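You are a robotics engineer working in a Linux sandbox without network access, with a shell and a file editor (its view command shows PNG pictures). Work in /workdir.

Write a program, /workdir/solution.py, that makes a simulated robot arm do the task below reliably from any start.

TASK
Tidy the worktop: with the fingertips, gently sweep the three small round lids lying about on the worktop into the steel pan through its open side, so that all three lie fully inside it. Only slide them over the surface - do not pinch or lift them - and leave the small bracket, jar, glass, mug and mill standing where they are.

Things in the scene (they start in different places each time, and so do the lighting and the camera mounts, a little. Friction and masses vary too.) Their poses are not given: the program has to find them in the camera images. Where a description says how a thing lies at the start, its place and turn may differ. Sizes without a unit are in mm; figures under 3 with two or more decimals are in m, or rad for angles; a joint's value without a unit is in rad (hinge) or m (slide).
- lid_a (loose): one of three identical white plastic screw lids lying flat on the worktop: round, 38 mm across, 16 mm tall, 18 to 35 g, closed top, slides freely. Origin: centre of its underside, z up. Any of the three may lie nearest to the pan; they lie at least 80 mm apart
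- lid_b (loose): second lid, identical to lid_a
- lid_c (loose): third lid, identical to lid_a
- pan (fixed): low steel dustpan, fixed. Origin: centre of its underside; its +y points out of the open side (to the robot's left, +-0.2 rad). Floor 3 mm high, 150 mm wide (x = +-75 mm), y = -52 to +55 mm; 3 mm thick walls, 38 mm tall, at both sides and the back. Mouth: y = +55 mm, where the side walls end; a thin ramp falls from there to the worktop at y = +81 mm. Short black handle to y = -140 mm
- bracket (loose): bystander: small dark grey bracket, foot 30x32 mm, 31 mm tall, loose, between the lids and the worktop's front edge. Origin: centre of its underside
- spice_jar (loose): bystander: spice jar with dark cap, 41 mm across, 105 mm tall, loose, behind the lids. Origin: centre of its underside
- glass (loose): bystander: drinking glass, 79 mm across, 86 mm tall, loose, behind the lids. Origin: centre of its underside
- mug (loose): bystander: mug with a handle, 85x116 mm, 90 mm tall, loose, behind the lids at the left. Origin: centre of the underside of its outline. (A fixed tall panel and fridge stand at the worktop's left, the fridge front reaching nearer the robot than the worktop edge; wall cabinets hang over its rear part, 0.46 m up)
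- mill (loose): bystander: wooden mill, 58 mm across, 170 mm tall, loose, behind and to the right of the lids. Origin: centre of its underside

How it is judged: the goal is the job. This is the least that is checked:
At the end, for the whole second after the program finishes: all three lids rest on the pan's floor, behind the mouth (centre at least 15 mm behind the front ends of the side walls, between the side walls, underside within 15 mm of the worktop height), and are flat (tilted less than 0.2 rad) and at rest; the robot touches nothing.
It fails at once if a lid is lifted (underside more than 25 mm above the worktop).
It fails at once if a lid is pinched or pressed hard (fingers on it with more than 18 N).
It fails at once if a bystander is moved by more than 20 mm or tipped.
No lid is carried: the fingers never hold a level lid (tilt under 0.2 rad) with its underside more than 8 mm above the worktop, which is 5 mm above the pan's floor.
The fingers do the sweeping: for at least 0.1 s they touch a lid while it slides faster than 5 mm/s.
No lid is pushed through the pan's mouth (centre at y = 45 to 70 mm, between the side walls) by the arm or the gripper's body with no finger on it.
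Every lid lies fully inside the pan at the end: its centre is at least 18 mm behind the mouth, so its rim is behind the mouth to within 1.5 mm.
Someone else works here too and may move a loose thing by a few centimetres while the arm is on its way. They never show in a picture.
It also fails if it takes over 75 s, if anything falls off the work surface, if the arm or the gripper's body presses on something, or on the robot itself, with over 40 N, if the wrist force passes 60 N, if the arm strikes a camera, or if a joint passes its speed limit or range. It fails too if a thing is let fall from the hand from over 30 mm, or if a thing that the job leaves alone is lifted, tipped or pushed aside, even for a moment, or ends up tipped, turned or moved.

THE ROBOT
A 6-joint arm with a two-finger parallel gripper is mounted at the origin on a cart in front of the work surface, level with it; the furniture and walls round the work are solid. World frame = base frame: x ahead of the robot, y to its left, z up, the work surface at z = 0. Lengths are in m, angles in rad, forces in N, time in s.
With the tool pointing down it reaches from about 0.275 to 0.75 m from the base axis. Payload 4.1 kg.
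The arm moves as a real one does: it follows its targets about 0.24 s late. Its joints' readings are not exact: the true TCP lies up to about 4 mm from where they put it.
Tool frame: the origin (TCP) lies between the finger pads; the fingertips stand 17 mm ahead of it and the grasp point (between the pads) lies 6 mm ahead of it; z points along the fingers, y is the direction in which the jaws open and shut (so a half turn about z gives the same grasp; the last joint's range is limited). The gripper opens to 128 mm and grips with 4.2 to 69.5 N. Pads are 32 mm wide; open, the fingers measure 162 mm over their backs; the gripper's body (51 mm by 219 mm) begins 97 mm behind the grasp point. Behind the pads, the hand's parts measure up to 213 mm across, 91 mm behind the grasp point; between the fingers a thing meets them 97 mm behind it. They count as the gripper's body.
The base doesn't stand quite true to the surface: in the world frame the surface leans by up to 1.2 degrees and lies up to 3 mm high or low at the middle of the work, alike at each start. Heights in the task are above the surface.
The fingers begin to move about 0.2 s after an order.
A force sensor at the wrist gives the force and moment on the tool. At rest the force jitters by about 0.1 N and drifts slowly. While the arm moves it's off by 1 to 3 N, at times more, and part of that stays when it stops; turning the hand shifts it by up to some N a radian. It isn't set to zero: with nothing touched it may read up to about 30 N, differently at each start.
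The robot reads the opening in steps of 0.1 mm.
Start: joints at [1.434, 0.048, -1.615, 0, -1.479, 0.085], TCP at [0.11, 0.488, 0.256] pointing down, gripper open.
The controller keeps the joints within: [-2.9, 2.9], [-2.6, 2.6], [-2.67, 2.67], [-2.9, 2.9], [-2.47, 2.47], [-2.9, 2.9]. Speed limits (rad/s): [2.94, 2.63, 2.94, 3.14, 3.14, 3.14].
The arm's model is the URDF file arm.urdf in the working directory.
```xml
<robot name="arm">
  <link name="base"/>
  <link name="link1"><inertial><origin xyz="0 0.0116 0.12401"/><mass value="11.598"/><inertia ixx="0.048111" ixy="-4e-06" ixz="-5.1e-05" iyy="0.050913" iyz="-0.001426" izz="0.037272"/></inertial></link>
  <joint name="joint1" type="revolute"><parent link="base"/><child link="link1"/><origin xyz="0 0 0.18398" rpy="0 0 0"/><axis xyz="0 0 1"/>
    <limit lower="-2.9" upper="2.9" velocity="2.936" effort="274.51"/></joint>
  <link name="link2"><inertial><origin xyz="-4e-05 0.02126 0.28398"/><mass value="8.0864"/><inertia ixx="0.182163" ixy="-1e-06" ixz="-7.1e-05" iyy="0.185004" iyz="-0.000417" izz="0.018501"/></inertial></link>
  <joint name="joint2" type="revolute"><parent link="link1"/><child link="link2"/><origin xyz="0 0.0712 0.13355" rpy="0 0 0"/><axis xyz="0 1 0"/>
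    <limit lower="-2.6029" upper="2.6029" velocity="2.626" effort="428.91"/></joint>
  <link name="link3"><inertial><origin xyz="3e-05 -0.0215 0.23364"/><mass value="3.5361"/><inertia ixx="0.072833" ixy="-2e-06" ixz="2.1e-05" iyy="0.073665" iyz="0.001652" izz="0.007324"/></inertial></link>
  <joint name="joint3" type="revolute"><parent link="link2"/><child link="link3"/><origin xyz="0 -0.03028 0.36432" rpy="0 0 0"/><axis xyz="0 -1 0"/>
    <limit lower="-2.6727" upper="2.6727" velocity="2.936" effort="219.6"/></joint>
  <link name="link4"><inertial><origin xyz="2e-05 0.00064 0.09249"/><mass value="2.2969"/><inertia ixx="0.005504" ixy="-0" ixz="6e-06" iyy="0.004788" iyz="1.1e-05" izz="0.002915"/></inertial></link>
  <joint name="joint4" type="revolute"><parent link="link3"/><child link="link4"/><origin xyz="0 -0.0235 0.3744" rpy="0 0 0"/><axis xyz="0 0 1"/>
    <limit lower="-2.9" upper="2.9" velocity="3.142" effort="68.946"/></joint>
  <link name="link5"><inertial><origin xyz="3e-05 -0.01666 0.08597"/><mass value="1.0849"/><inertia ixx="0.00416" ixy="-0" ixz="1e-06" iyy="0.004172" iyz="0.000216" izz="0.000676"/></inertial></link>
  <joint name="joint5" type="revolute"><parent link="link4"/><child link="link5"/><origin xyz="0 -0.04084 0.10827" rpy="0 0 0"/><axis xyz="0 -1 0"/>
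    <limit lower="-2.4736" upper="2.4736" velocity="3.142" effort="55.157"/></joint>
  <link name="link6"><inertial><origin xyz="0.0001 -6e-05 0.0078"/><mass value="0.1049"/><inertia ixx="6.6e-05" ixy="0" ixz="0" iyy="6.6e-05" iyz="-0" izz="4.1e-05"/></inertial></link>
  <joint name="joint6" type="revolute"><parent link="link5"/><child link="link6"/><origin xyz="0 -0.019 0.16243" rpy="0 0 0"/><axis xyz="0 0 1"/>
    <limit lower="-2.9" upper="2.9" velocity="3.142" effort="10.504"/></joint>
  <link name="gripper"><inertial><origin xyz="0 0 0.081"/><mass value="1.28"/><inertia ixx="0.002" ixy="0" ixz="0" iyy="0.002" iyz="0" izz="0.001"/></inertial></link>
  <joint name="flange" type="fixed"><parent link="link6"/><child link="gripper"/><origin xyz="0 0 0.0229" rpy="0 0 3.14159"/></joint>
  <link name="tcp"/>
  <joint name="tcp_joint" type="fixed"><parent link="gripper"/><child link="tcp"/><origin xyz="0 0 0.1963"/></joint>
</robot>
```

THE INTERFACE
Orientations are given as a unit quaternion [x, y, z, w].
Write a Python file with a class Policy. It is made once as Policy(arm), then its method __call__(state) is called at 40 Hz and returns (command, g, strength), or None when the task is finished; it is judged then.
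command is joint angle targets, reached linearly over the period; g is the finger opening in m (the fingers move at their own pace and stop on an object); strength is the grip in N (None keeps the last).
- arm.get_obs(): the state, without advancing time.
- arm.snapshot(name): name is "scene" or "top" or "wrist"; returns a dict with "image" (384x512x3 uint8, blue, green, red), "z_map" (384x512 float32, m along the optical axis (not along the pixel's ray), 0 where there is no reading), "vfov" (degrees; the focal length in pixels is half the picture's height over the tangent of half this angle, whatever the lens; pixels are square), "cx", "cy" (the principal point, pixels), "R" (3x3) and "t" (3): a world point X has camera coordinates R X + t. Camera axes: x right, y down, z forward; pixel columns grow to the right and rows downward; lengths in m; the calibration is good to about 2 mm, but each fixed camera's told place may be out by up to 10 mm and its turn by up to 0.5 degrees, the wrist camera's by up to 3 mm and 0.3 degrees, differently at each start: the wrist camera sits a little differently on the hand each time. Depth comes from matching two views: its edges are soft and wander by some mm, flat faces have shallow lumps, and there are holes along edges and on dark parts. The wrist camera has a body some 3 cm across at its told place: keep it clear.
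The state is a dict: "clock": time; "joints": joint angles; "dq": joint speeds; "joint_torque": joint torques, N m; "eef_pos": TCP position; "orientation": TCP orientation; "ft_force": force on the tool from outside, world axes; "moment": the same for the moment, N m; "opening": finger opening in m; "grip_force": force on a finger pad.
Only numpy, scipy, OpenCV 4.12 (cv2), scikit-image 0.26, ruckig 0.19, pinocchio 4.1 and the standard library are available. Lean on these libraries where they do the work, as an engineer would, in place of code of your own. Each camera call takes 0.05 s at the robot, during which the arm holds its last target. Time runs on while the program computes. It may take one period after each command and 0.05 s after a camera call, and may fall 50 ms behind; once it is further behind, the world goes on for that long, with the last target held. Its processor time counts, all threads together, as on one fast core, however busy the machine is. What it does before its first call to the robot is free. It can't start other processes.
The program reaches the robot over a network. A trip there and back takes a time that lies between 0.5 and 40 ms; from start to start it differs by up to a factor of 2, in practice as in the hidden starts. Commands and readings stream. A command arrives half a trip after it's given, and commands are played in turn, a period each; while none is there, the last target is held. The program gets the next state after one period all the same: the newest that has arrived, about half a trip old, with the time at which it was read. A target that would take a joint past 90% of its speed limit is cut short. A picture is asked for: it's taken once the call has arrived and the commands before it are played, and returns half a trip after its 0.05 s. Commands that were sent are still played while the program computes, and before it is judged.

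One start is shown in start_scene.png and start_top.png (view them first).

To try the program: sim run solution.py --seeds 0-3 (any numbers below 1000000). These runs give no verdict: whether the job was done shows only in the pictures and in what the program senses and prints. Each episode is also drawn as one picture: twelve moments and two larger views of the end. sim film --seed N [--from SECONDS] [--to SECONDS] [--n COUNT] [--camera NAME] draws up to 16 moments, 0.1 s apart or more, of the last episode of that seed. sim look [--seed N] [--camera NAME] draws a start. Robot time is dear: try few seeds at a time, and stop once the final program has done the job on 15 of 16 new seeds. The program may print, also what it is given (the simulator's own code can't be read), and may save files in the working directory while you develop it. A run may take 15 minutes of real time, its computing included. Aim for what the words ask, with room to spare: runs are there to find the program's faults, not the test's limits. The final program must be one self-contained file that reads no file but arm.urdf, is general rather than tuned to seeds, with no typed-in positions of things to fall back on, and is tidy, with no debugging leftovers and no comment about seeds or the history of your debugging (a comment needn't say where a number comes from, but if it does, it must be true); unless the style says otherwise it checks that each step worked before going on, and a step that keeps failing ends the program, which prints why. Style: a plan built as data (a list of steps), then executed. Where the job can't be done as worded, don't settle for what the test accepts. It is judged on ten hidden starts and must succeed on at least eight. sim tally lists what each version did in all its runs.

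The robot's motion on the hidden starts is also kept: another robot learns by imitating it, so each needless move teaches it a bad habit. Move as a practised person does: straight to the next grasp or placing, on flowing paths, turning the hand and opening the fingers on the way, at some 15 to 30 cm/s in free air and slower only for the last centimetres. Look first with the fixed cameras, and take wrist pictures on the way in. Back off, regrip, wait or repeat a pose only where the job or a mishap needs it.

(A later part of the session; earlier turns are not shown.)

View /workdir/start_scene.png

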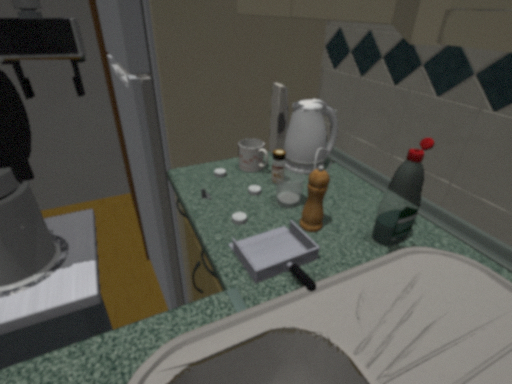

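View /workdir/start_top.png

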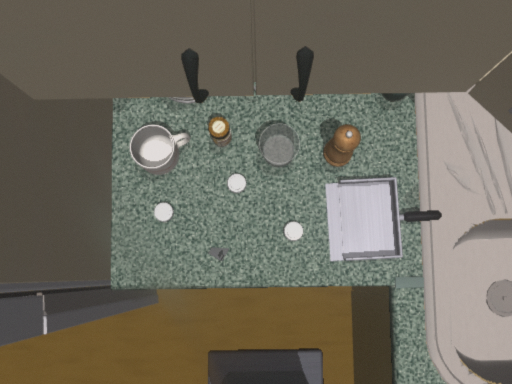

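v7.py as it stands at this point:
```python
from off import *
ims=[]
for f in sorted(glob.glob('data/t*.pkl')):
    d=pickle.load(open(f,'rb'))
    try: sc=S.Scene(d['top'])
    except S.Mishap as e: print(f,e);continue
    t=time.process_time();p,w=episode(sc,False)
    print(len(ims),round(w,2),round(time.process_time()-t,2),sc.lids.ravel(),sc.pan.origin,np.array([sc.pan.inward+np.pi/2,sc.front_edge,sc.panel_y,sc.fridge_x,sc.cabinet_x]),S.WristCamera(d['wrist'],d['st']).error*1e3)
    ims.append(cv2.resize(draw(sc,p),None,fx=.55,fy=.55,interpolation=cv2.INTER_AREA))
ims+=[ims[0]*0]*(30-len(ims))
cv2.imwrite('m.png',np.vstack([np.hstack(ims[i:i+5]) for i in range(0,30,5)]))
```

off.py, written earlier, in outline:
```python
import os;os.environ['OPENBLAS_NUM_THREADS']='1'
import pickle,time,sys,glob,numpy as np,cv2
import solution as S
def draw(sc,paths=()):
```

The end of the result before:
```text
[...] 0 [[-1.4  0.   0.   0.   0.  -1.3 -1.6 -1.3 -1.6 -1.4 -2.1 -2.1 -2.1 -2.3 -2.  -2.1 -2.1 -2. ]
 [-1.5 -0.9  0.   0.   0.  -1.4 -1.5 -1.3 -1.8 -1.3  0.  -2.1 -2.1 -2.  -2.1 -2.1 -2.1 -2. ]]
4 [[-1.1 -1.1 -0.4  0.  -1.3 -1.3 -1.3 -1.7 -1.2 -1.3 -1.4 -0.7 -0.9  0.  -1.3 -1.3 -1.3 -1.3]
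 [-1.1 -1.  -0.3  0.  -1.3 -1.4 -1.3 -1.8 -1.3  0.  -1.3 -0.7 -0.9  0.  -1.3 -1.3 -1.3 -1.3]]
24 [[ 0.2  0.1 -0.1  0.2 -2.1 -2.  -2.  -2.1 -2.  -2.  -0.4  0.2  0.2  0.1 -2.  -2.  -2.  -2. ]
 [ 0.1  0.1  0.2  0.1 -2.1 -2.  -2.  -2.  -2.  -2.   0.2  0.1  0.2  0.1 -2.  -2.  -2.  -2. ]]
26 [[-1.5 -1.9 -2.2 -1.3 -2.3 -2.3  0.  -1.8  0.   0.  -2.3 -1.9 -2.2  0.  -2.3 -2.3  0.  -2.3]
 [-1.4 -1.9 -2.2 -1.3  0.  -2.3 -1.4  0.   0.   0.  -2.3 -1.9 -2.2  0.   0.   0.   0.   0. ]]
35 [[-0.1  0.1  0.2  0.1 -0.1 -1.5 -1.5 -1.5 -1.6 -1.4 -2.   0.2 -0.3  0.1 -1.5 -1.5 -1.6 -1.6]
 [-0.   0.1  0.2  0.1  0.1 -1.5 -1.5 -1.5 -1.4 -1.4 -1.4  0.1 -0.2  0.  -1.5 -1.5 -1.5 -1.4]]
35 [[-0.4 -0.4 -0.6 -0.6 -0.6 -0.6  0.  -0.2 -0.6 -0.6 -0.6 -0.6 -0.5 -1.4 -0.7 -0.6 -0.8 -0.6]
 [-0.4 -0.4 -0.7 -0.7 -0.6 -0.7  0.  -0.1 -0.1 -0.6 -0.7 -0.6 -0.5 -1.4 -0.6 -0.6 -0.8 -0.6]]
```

```bash
cd /workdir; python3 v7.py | awk '$2<0.7' | cut -c1-80; sim run solution.py --seeds 200-207 | cut -c1-200
```

```text
28 0.42 0.4 [ 0.488  0.057  0.494 -0.016  0.553  0.195] [ 0.519 -0.208] [-0.032 
seed 200: ran (19.42 s, 0.51 s of it while the program computed)
  peaks (forces smoothed over 0.04 s; joint_speed as a share of its limit): {'wrist_N': 1.05, 'joint_speed': 0.25}
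  printed:
    All three lids lie in the pan.
seed 201: ran (20.52 s, 0.4 s of it while the program computed)
  peaks (forces smoothed over 0.04 s; joint_speed as a share of its limit): {'wrist_N': 1.04, 'joint_speed': 0.23}
  printed:
    All three lids lie in the pan.
seed 202: ran (20.5 s, 0.38 s of it while the program computed)
  peaks (forces smoothed over 0.04 s; joint_speed as a share of its limit): {'wrist_N': 1.02, 'joint_speed': 0.3}
  printed:
    All three lids lie in the pan.
seed 203: ran (20.92 s, 0.55 s of it while the program computed)
  peaks (forces smoothed over 0.04 s; joint_speed as a share of its limit): {'wrist_N': 1.1, 'joint_speed': 0.28}; upsets: ['lid_a was moved 23 mm at 8.4 s']
  printed:
    All three lids lie in the pan.
seed 204: ran (19.34 s, 0.33 s of it while the program computed)
  peaks (forces smoothed over 0.04 s; joint_speed as a share of its limit): {'wrist_N': 1.05, 'joint_speed': 0.31}
  printed:
    All three lids lie in the pan.
seed 205: ran (19.39 s, 0.38 s of it while the program computed)
  peaks (forces smoothed over 0.04 s; joint_speed as a share of its limit): {'wrist_N': 1.04, 'joint_speed': 0.24}; upsets: ['lid_a was moved 21 mm at 2.9 s']
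  printed:
    All three lids lie in the pan.
seed 206: ran (21.6 s, 0.58 s of it while the program computed)
  peaks (forces smoothed over 0.04 s; joint_speed as a share of its limit): {'wrist_N': 1.04, 'joint_speed': 0.41}; upsets: ['lid_a was moved 22 mm at 3.7 s']
  printed:
    All three lids lie in the pan.
seed 207: ran (20.72 s, 0.35 s of it while the program computed)
  peaks (forces smoothed over 0.04 s; joint_speed as a share of its limit): {'wrist_N': 1.07, 'joint_speed': 0.44}; upsets: ['lid_a was moved 16 mm at 2.8 s']
  printed:
    All three lids lie in the pan.
seed 200 drawn, picture: /workdir/pics/film_62_200.png
seed 201 drawn, picture: /workdir/pics/film_62_201.png
seed 202 drawn, picture: /workdir/pics/film_62_202.png
seed 203 drawn, picture: /workdir/pics/film_62_203.png
seed 204 drawn, picture: /workdir/pics/film_62_204.png
seed 205 drawn, picture: /workdir/pics/film_62_205.png
seed 206 drawn, picture: /workdir/pics/film_62_206.png
seed 207 drawn, picture: /workdir/pics/film_62_207.png
8 run
```

```bash
cd /workdir; sim run solution.py --seeds 208-215 | grep -v drawn | cut -c1-200
cat > fin.py <<'E'
import cv2,glob,numpy as np,subprocess,re
W=[];D=[]
for s in range(200,216):
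    im=cv2.imread(sorted(glob.glob(f'pics/film_*_{s}.png'))[-1]);W.append(cv2.resize(im[675:,:600],(480,360)))
    end=im[675:,600:]
    p=re.search(r'/\S+png',subprocess.run(f'sim film --seed {s} --from 0 --to 0 --n 1 --camera top',shell=True,capture_output=True,text=True).stdout).group()
    a=cv2.imread(p)
    if s==200:print(a.shape,end.shape)
    a=cv2.resize(a,end.shape[1::-1],interpolation=cv2.INTER_AREA)
    d=np.clip(128+2*(cv2.GaussianBlur(end,(0,0),1).astype(int)-cv2.GaussianBlur(a,(0,0),1)),0,255).astype('u1')
    D.append(cv2.resize(d[80:360,100:500],(480,336)))
for n,L in(('m.png',W),('m2.png',D)):cv2.imwrite(n,np.vstack([np.hstack(L[i:i+4]) for i in range(0,16,4)]))
E
python3 fin.py
```

View /workdir/m.png

View /workdir/m2.png

```text
seed 208: ran (19.85 s, 0.33 s of it while the program computed)
  peaks (forces smoothed over 0.04 s; joint_speed as a share of its limit): {'wrist_N': 5.18, 'joint_speed': 0.41}
  printed:
    All three lids lie in the pan.
seed 209: ran (20.47 s, 0.3 s of it while the program computed)
  peaks (forces smoothed over 0.04 s; joint_speed as a share of its limit): {'wrist_N': 1.02, 'joint_speed': 0.24}
  printed:
    All three lids lie in the pan.
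seed 210: ran (18.27 s, 0.18 s of it while the program computed)
  peaks (forces smoothed over 0.04 s; joint_speed as a share of its limit): {'wrist_N': 1.04, 'joint_speed': 0.25}; upsets: ['lid_a was moved 23 mm at 2.6 s']
  printed:
    All three lids lie in the pan.
seed 211: ran (19.45 s, 0.21 s of it while the program computed)
  peaks (forces smoothed over 0.04 s; joint_speed as a share of its limit): {'wrist_N': 1.02, 'joint_speed': 0.29}; upsets: ['lid_a was moved 22 mm at 2.8 s']
  printed:
    All three lids lie in the pan.
seed 212: ran (20.55 s, 0.21 s of it while the program computed)
  peaks (forces smoothed over 0.04 s; joint_speed as a share of its limit): {'wrist_N': 1.01, 'joint_speed': 0.23}
  printed:
    All three lids lie in the pan.
seed 213: ran (19.11 s)
  peaks (forces smoothed over 0.04 s; joint_speed as a share of its limit): {'wrist_N': 1.03, 'joint_speed': 0.24}
  printed:
    All three lids lie in the pan.
seed 214: ran (19.86 s, 0.29 s of it while the program computed)
  peaks (forces smoothed over 0.04 s; joint_speed as a share of its limit): {'wrist_N': 1.03, 'joint_speed': 0.35}; upsets: ['lid_a was moved 24 mm at 2.5 s']
  printed:
    All three lids lie in the pan.
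seed 215: ran (20.79 s, 0.11 s of it while the program computed)
  peaks (forces smoothed over 0.04 s; joint_speed as a share of its limit): {'wrist_N': 1.03, 'joint_speed': 0.31}; upsets: ['lid_a was moved 25 mm at 2.1 s']
  printed:
    All three lids lie in the pan.
8 run
(450, 1200, 3) (450, 600, 3)
```

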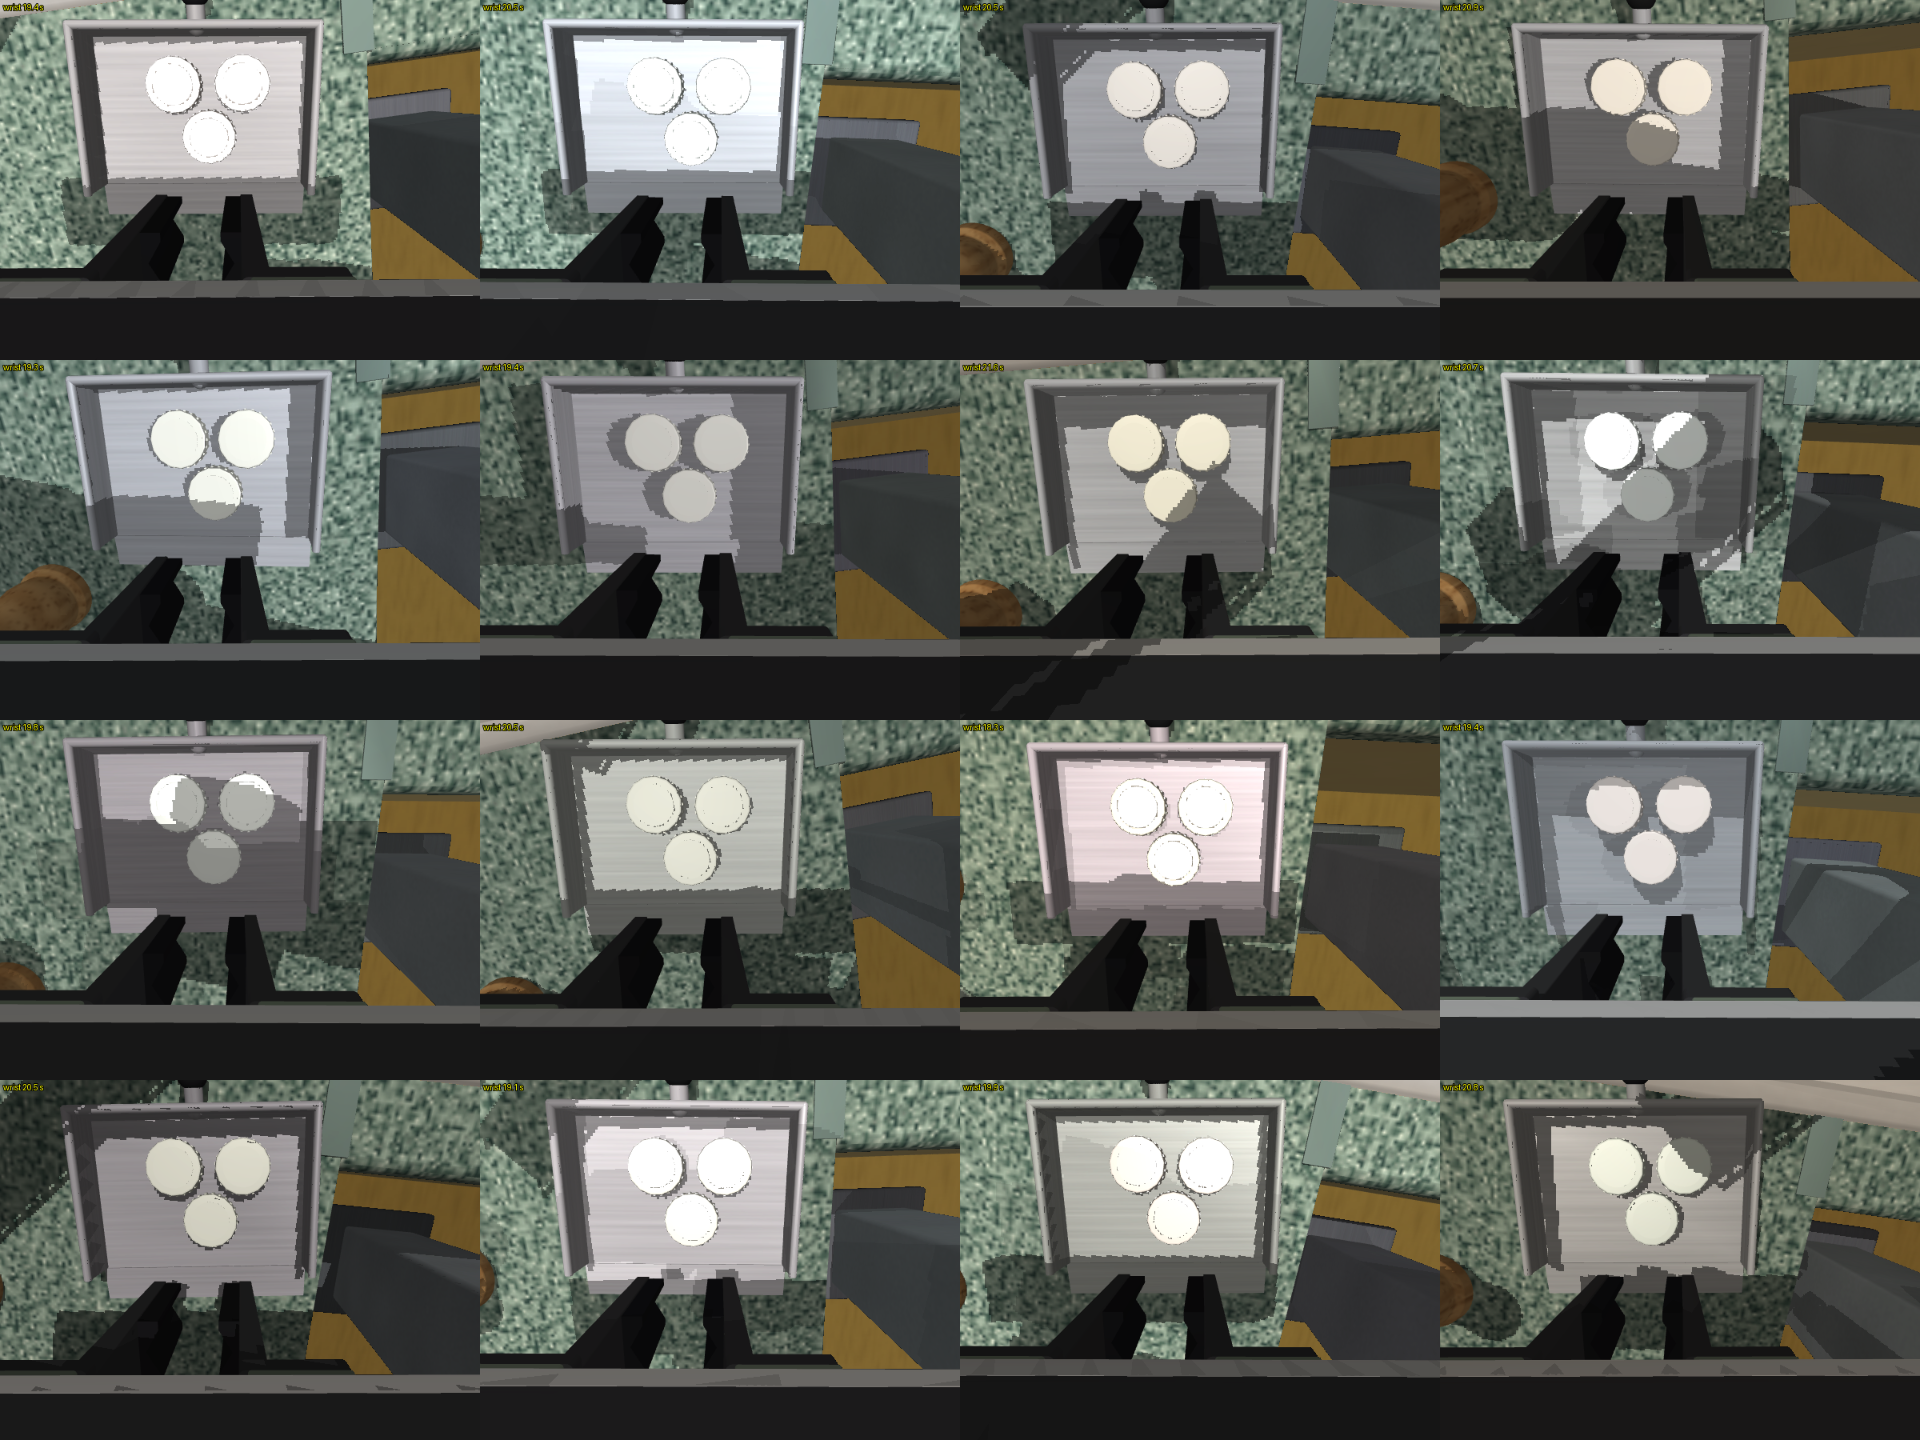

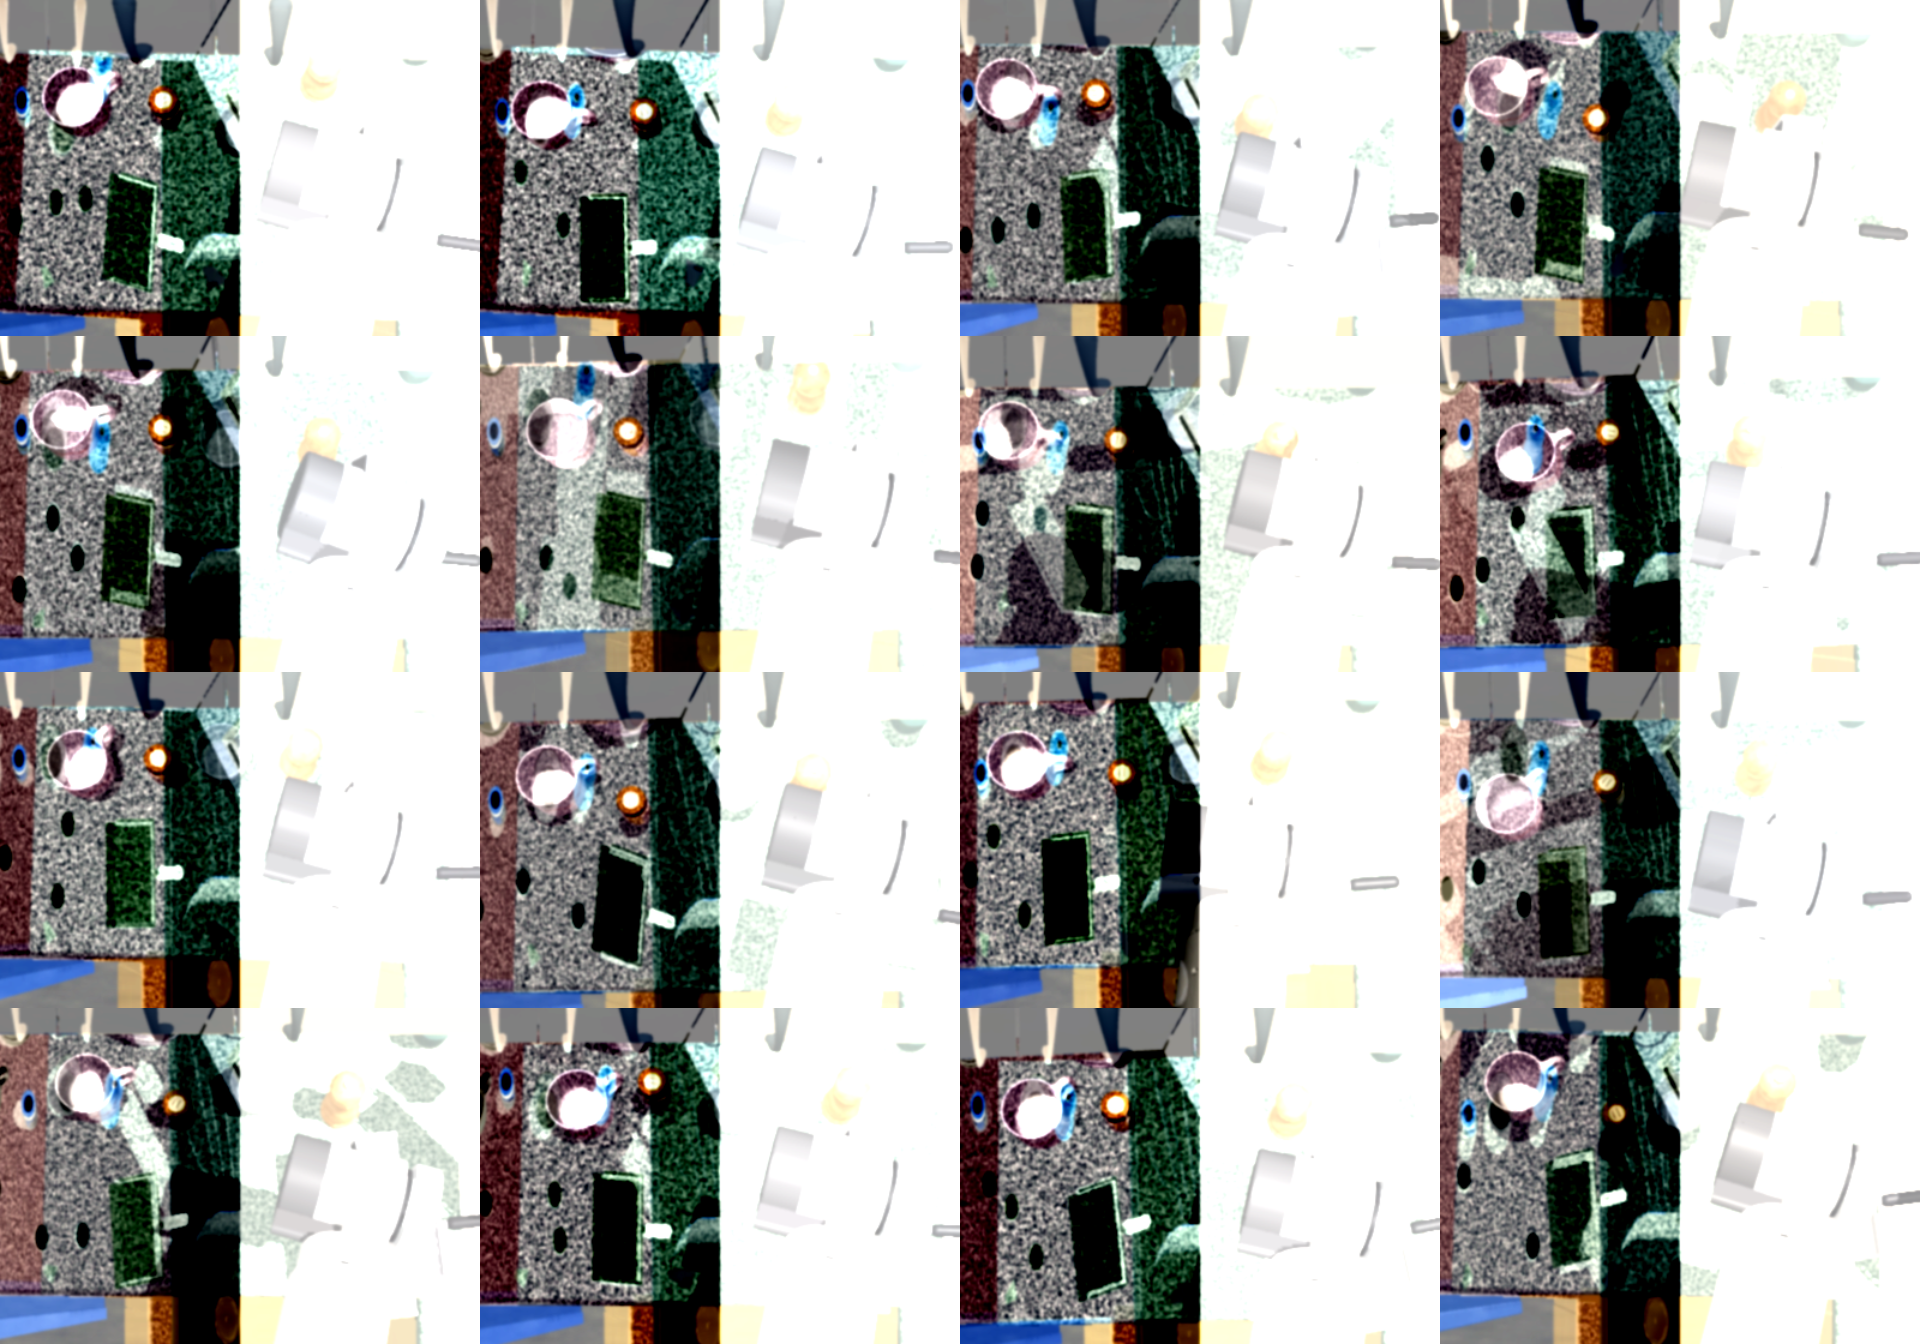

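```bash
cd /workdir; sed -i 's/a=cv2.imread(p)/a=cv2.imread(p)[:,:600]/' fin.py; python3 fin.py; cat solution.py dbg.txt > dev.py; sim run dev.py --seeds 208 | cut -c1-170 | tee o.txt; f=$(grep -o 'runs/[^ ]*pkl' o.txt); python3 - $f <<'E'
from off import *
log,pics,ev=pickle.load(open(sys.argv[1],'rb'))
F=np.array([l[0]['ft_force'] for l in log]);from scipy.ndimage import median_filter
d=F-median_filter(F,(31,1));n=np.linalg.norm(d,axis=1)
for i in np.flatnonzero(n>1.8):print(round(log[i][0]['clock'],2),d[i],log[i][0]['eef_pos'],log[max(i-9,0)][1],log[i][0]['grip_force'])
E
```

View /workdir/m2.png

```text
(450, 600, 3) (450, 600, 3)
seed 208: ran (20.03 s, 0.54 s of it while the program computed)
  peaks (forces smoothed over 0.04 s; joint_speed as a share of its limit): {'wrist_N': 2.63, 'joint_speed': 0.4}
  printed:
      lid 0 [ 0.475  0.012  0.006 -1.761  0.002 -0.   ] room 0.95
    3.17 look h=0.069  seen [1, 0, 2] d [-1.2, -0.3, -2.2, -2.4, 0.0, 0.0] shift [-2.  -0.2] pl [  2.4 -18.   -2.9] map+- 0 0
    3.60 look h=0.036  seen [2, 0] d [0.7, -0.3, 0.0, 0.0, -2.3, 0.7] shift [-2.1  0.3] pl [  1.4 -16.4  -2.5] map+- 0 0
    5.21 look h=0.006  seen [0, 2] d [-1.0, -0.9, 0.0, 0.0, 0.0, 0.0] shift [-1.6  0.7] pl [  1.4 -13.9  -2.7] map+- 0 0
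    6.86 look h=0.009 top seen [0] d [-1.3, -7.1, 2.2, 2.4, 2.3, -0.6] shift [-0.5  0.9] pl [  1.6 -11.7  -2.7] map+- 399 352
      lid 2 [ 0.581 -0.018  0.004 -1.75   0.     0.17 ] room 0.80
    8.47 look h=0.036  seen [2] d [0.0, 0.0, 0.0, 0.0, -0.8, -0.7] shift [-2.   1.1] pl [  1.7 -12.8  -2.6] map+- 0 0
    10.04 look h=0.004  seen [2] d [0.0, 0.0, 0.0, 0.0, -2.1, -0.7] shift [-1.3  1.3] pl [  1.4 -12.8  -2.6] map+- 0 0
    11.87 look h=0.009 top seen [0, 2] d [0.1, -2.3, 0.0, 0.0, -2.4, -5.0] shift [-0.3  1.3] pl [  1.  -11.7  -2.3] map+- 305 266
      lid 1 [ 0.53   0.167  0.005 -1.659  0.119  0.063] room 0.95
    13.97 look h=0.036  seen [1] d [0.0, 0.0, -0.8, -1.3, 0.0, 0.0] shift [-2.8  0.8] pl [  1.1 -12.4  -2.4] map+- 2 0
    16.58 look h=0.006  seen [1] d [0.0, 0.0, -1.8, -0.6, 0.0, 0.0] shift [-1.4  0.9] pl [  1.3 -12.6  -2.5] map+- 0 0
    17.88 look h=0.009  seen [0, 2, 1] d [0.1, 0.5, -0.8, -5.0, 0.2, -1.1] shift [-0.9  1.1] pl [  1.2 -12.1  -2.4] map+- 0 0
    18.68 look h=0.060  seen [2, 1, 0] d [-0.6, -0.7, -0.3, -2.3, -0.1, -0.1] shift [-0.8  1.1] pl [  0.8 -12.1  -2.3] map+- 0 0
    All three lids lie in the pan.
    runs/-0.0071.pkl pan-local [-0.031 -0.02  -0.007  0.018  0.017 -0.019] maxgrip 1.3156287058847083
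seed 208 drawn, picture: /workdir/pics/film_71_208.png
1 run
11.02 [0.309 0.839 2.892] [ 0.527 -0.141  0.029] [ 0.534 -0.174  0.007 -1.442  0.     0.142] 1.03833832665564
11.04 [0.301 0.837 3.64 ] [ 0.528 -0.143  0.029] [ 0.534 -0.176  0.007 -1.454  0.     0.139] 1.3156287058847083
```

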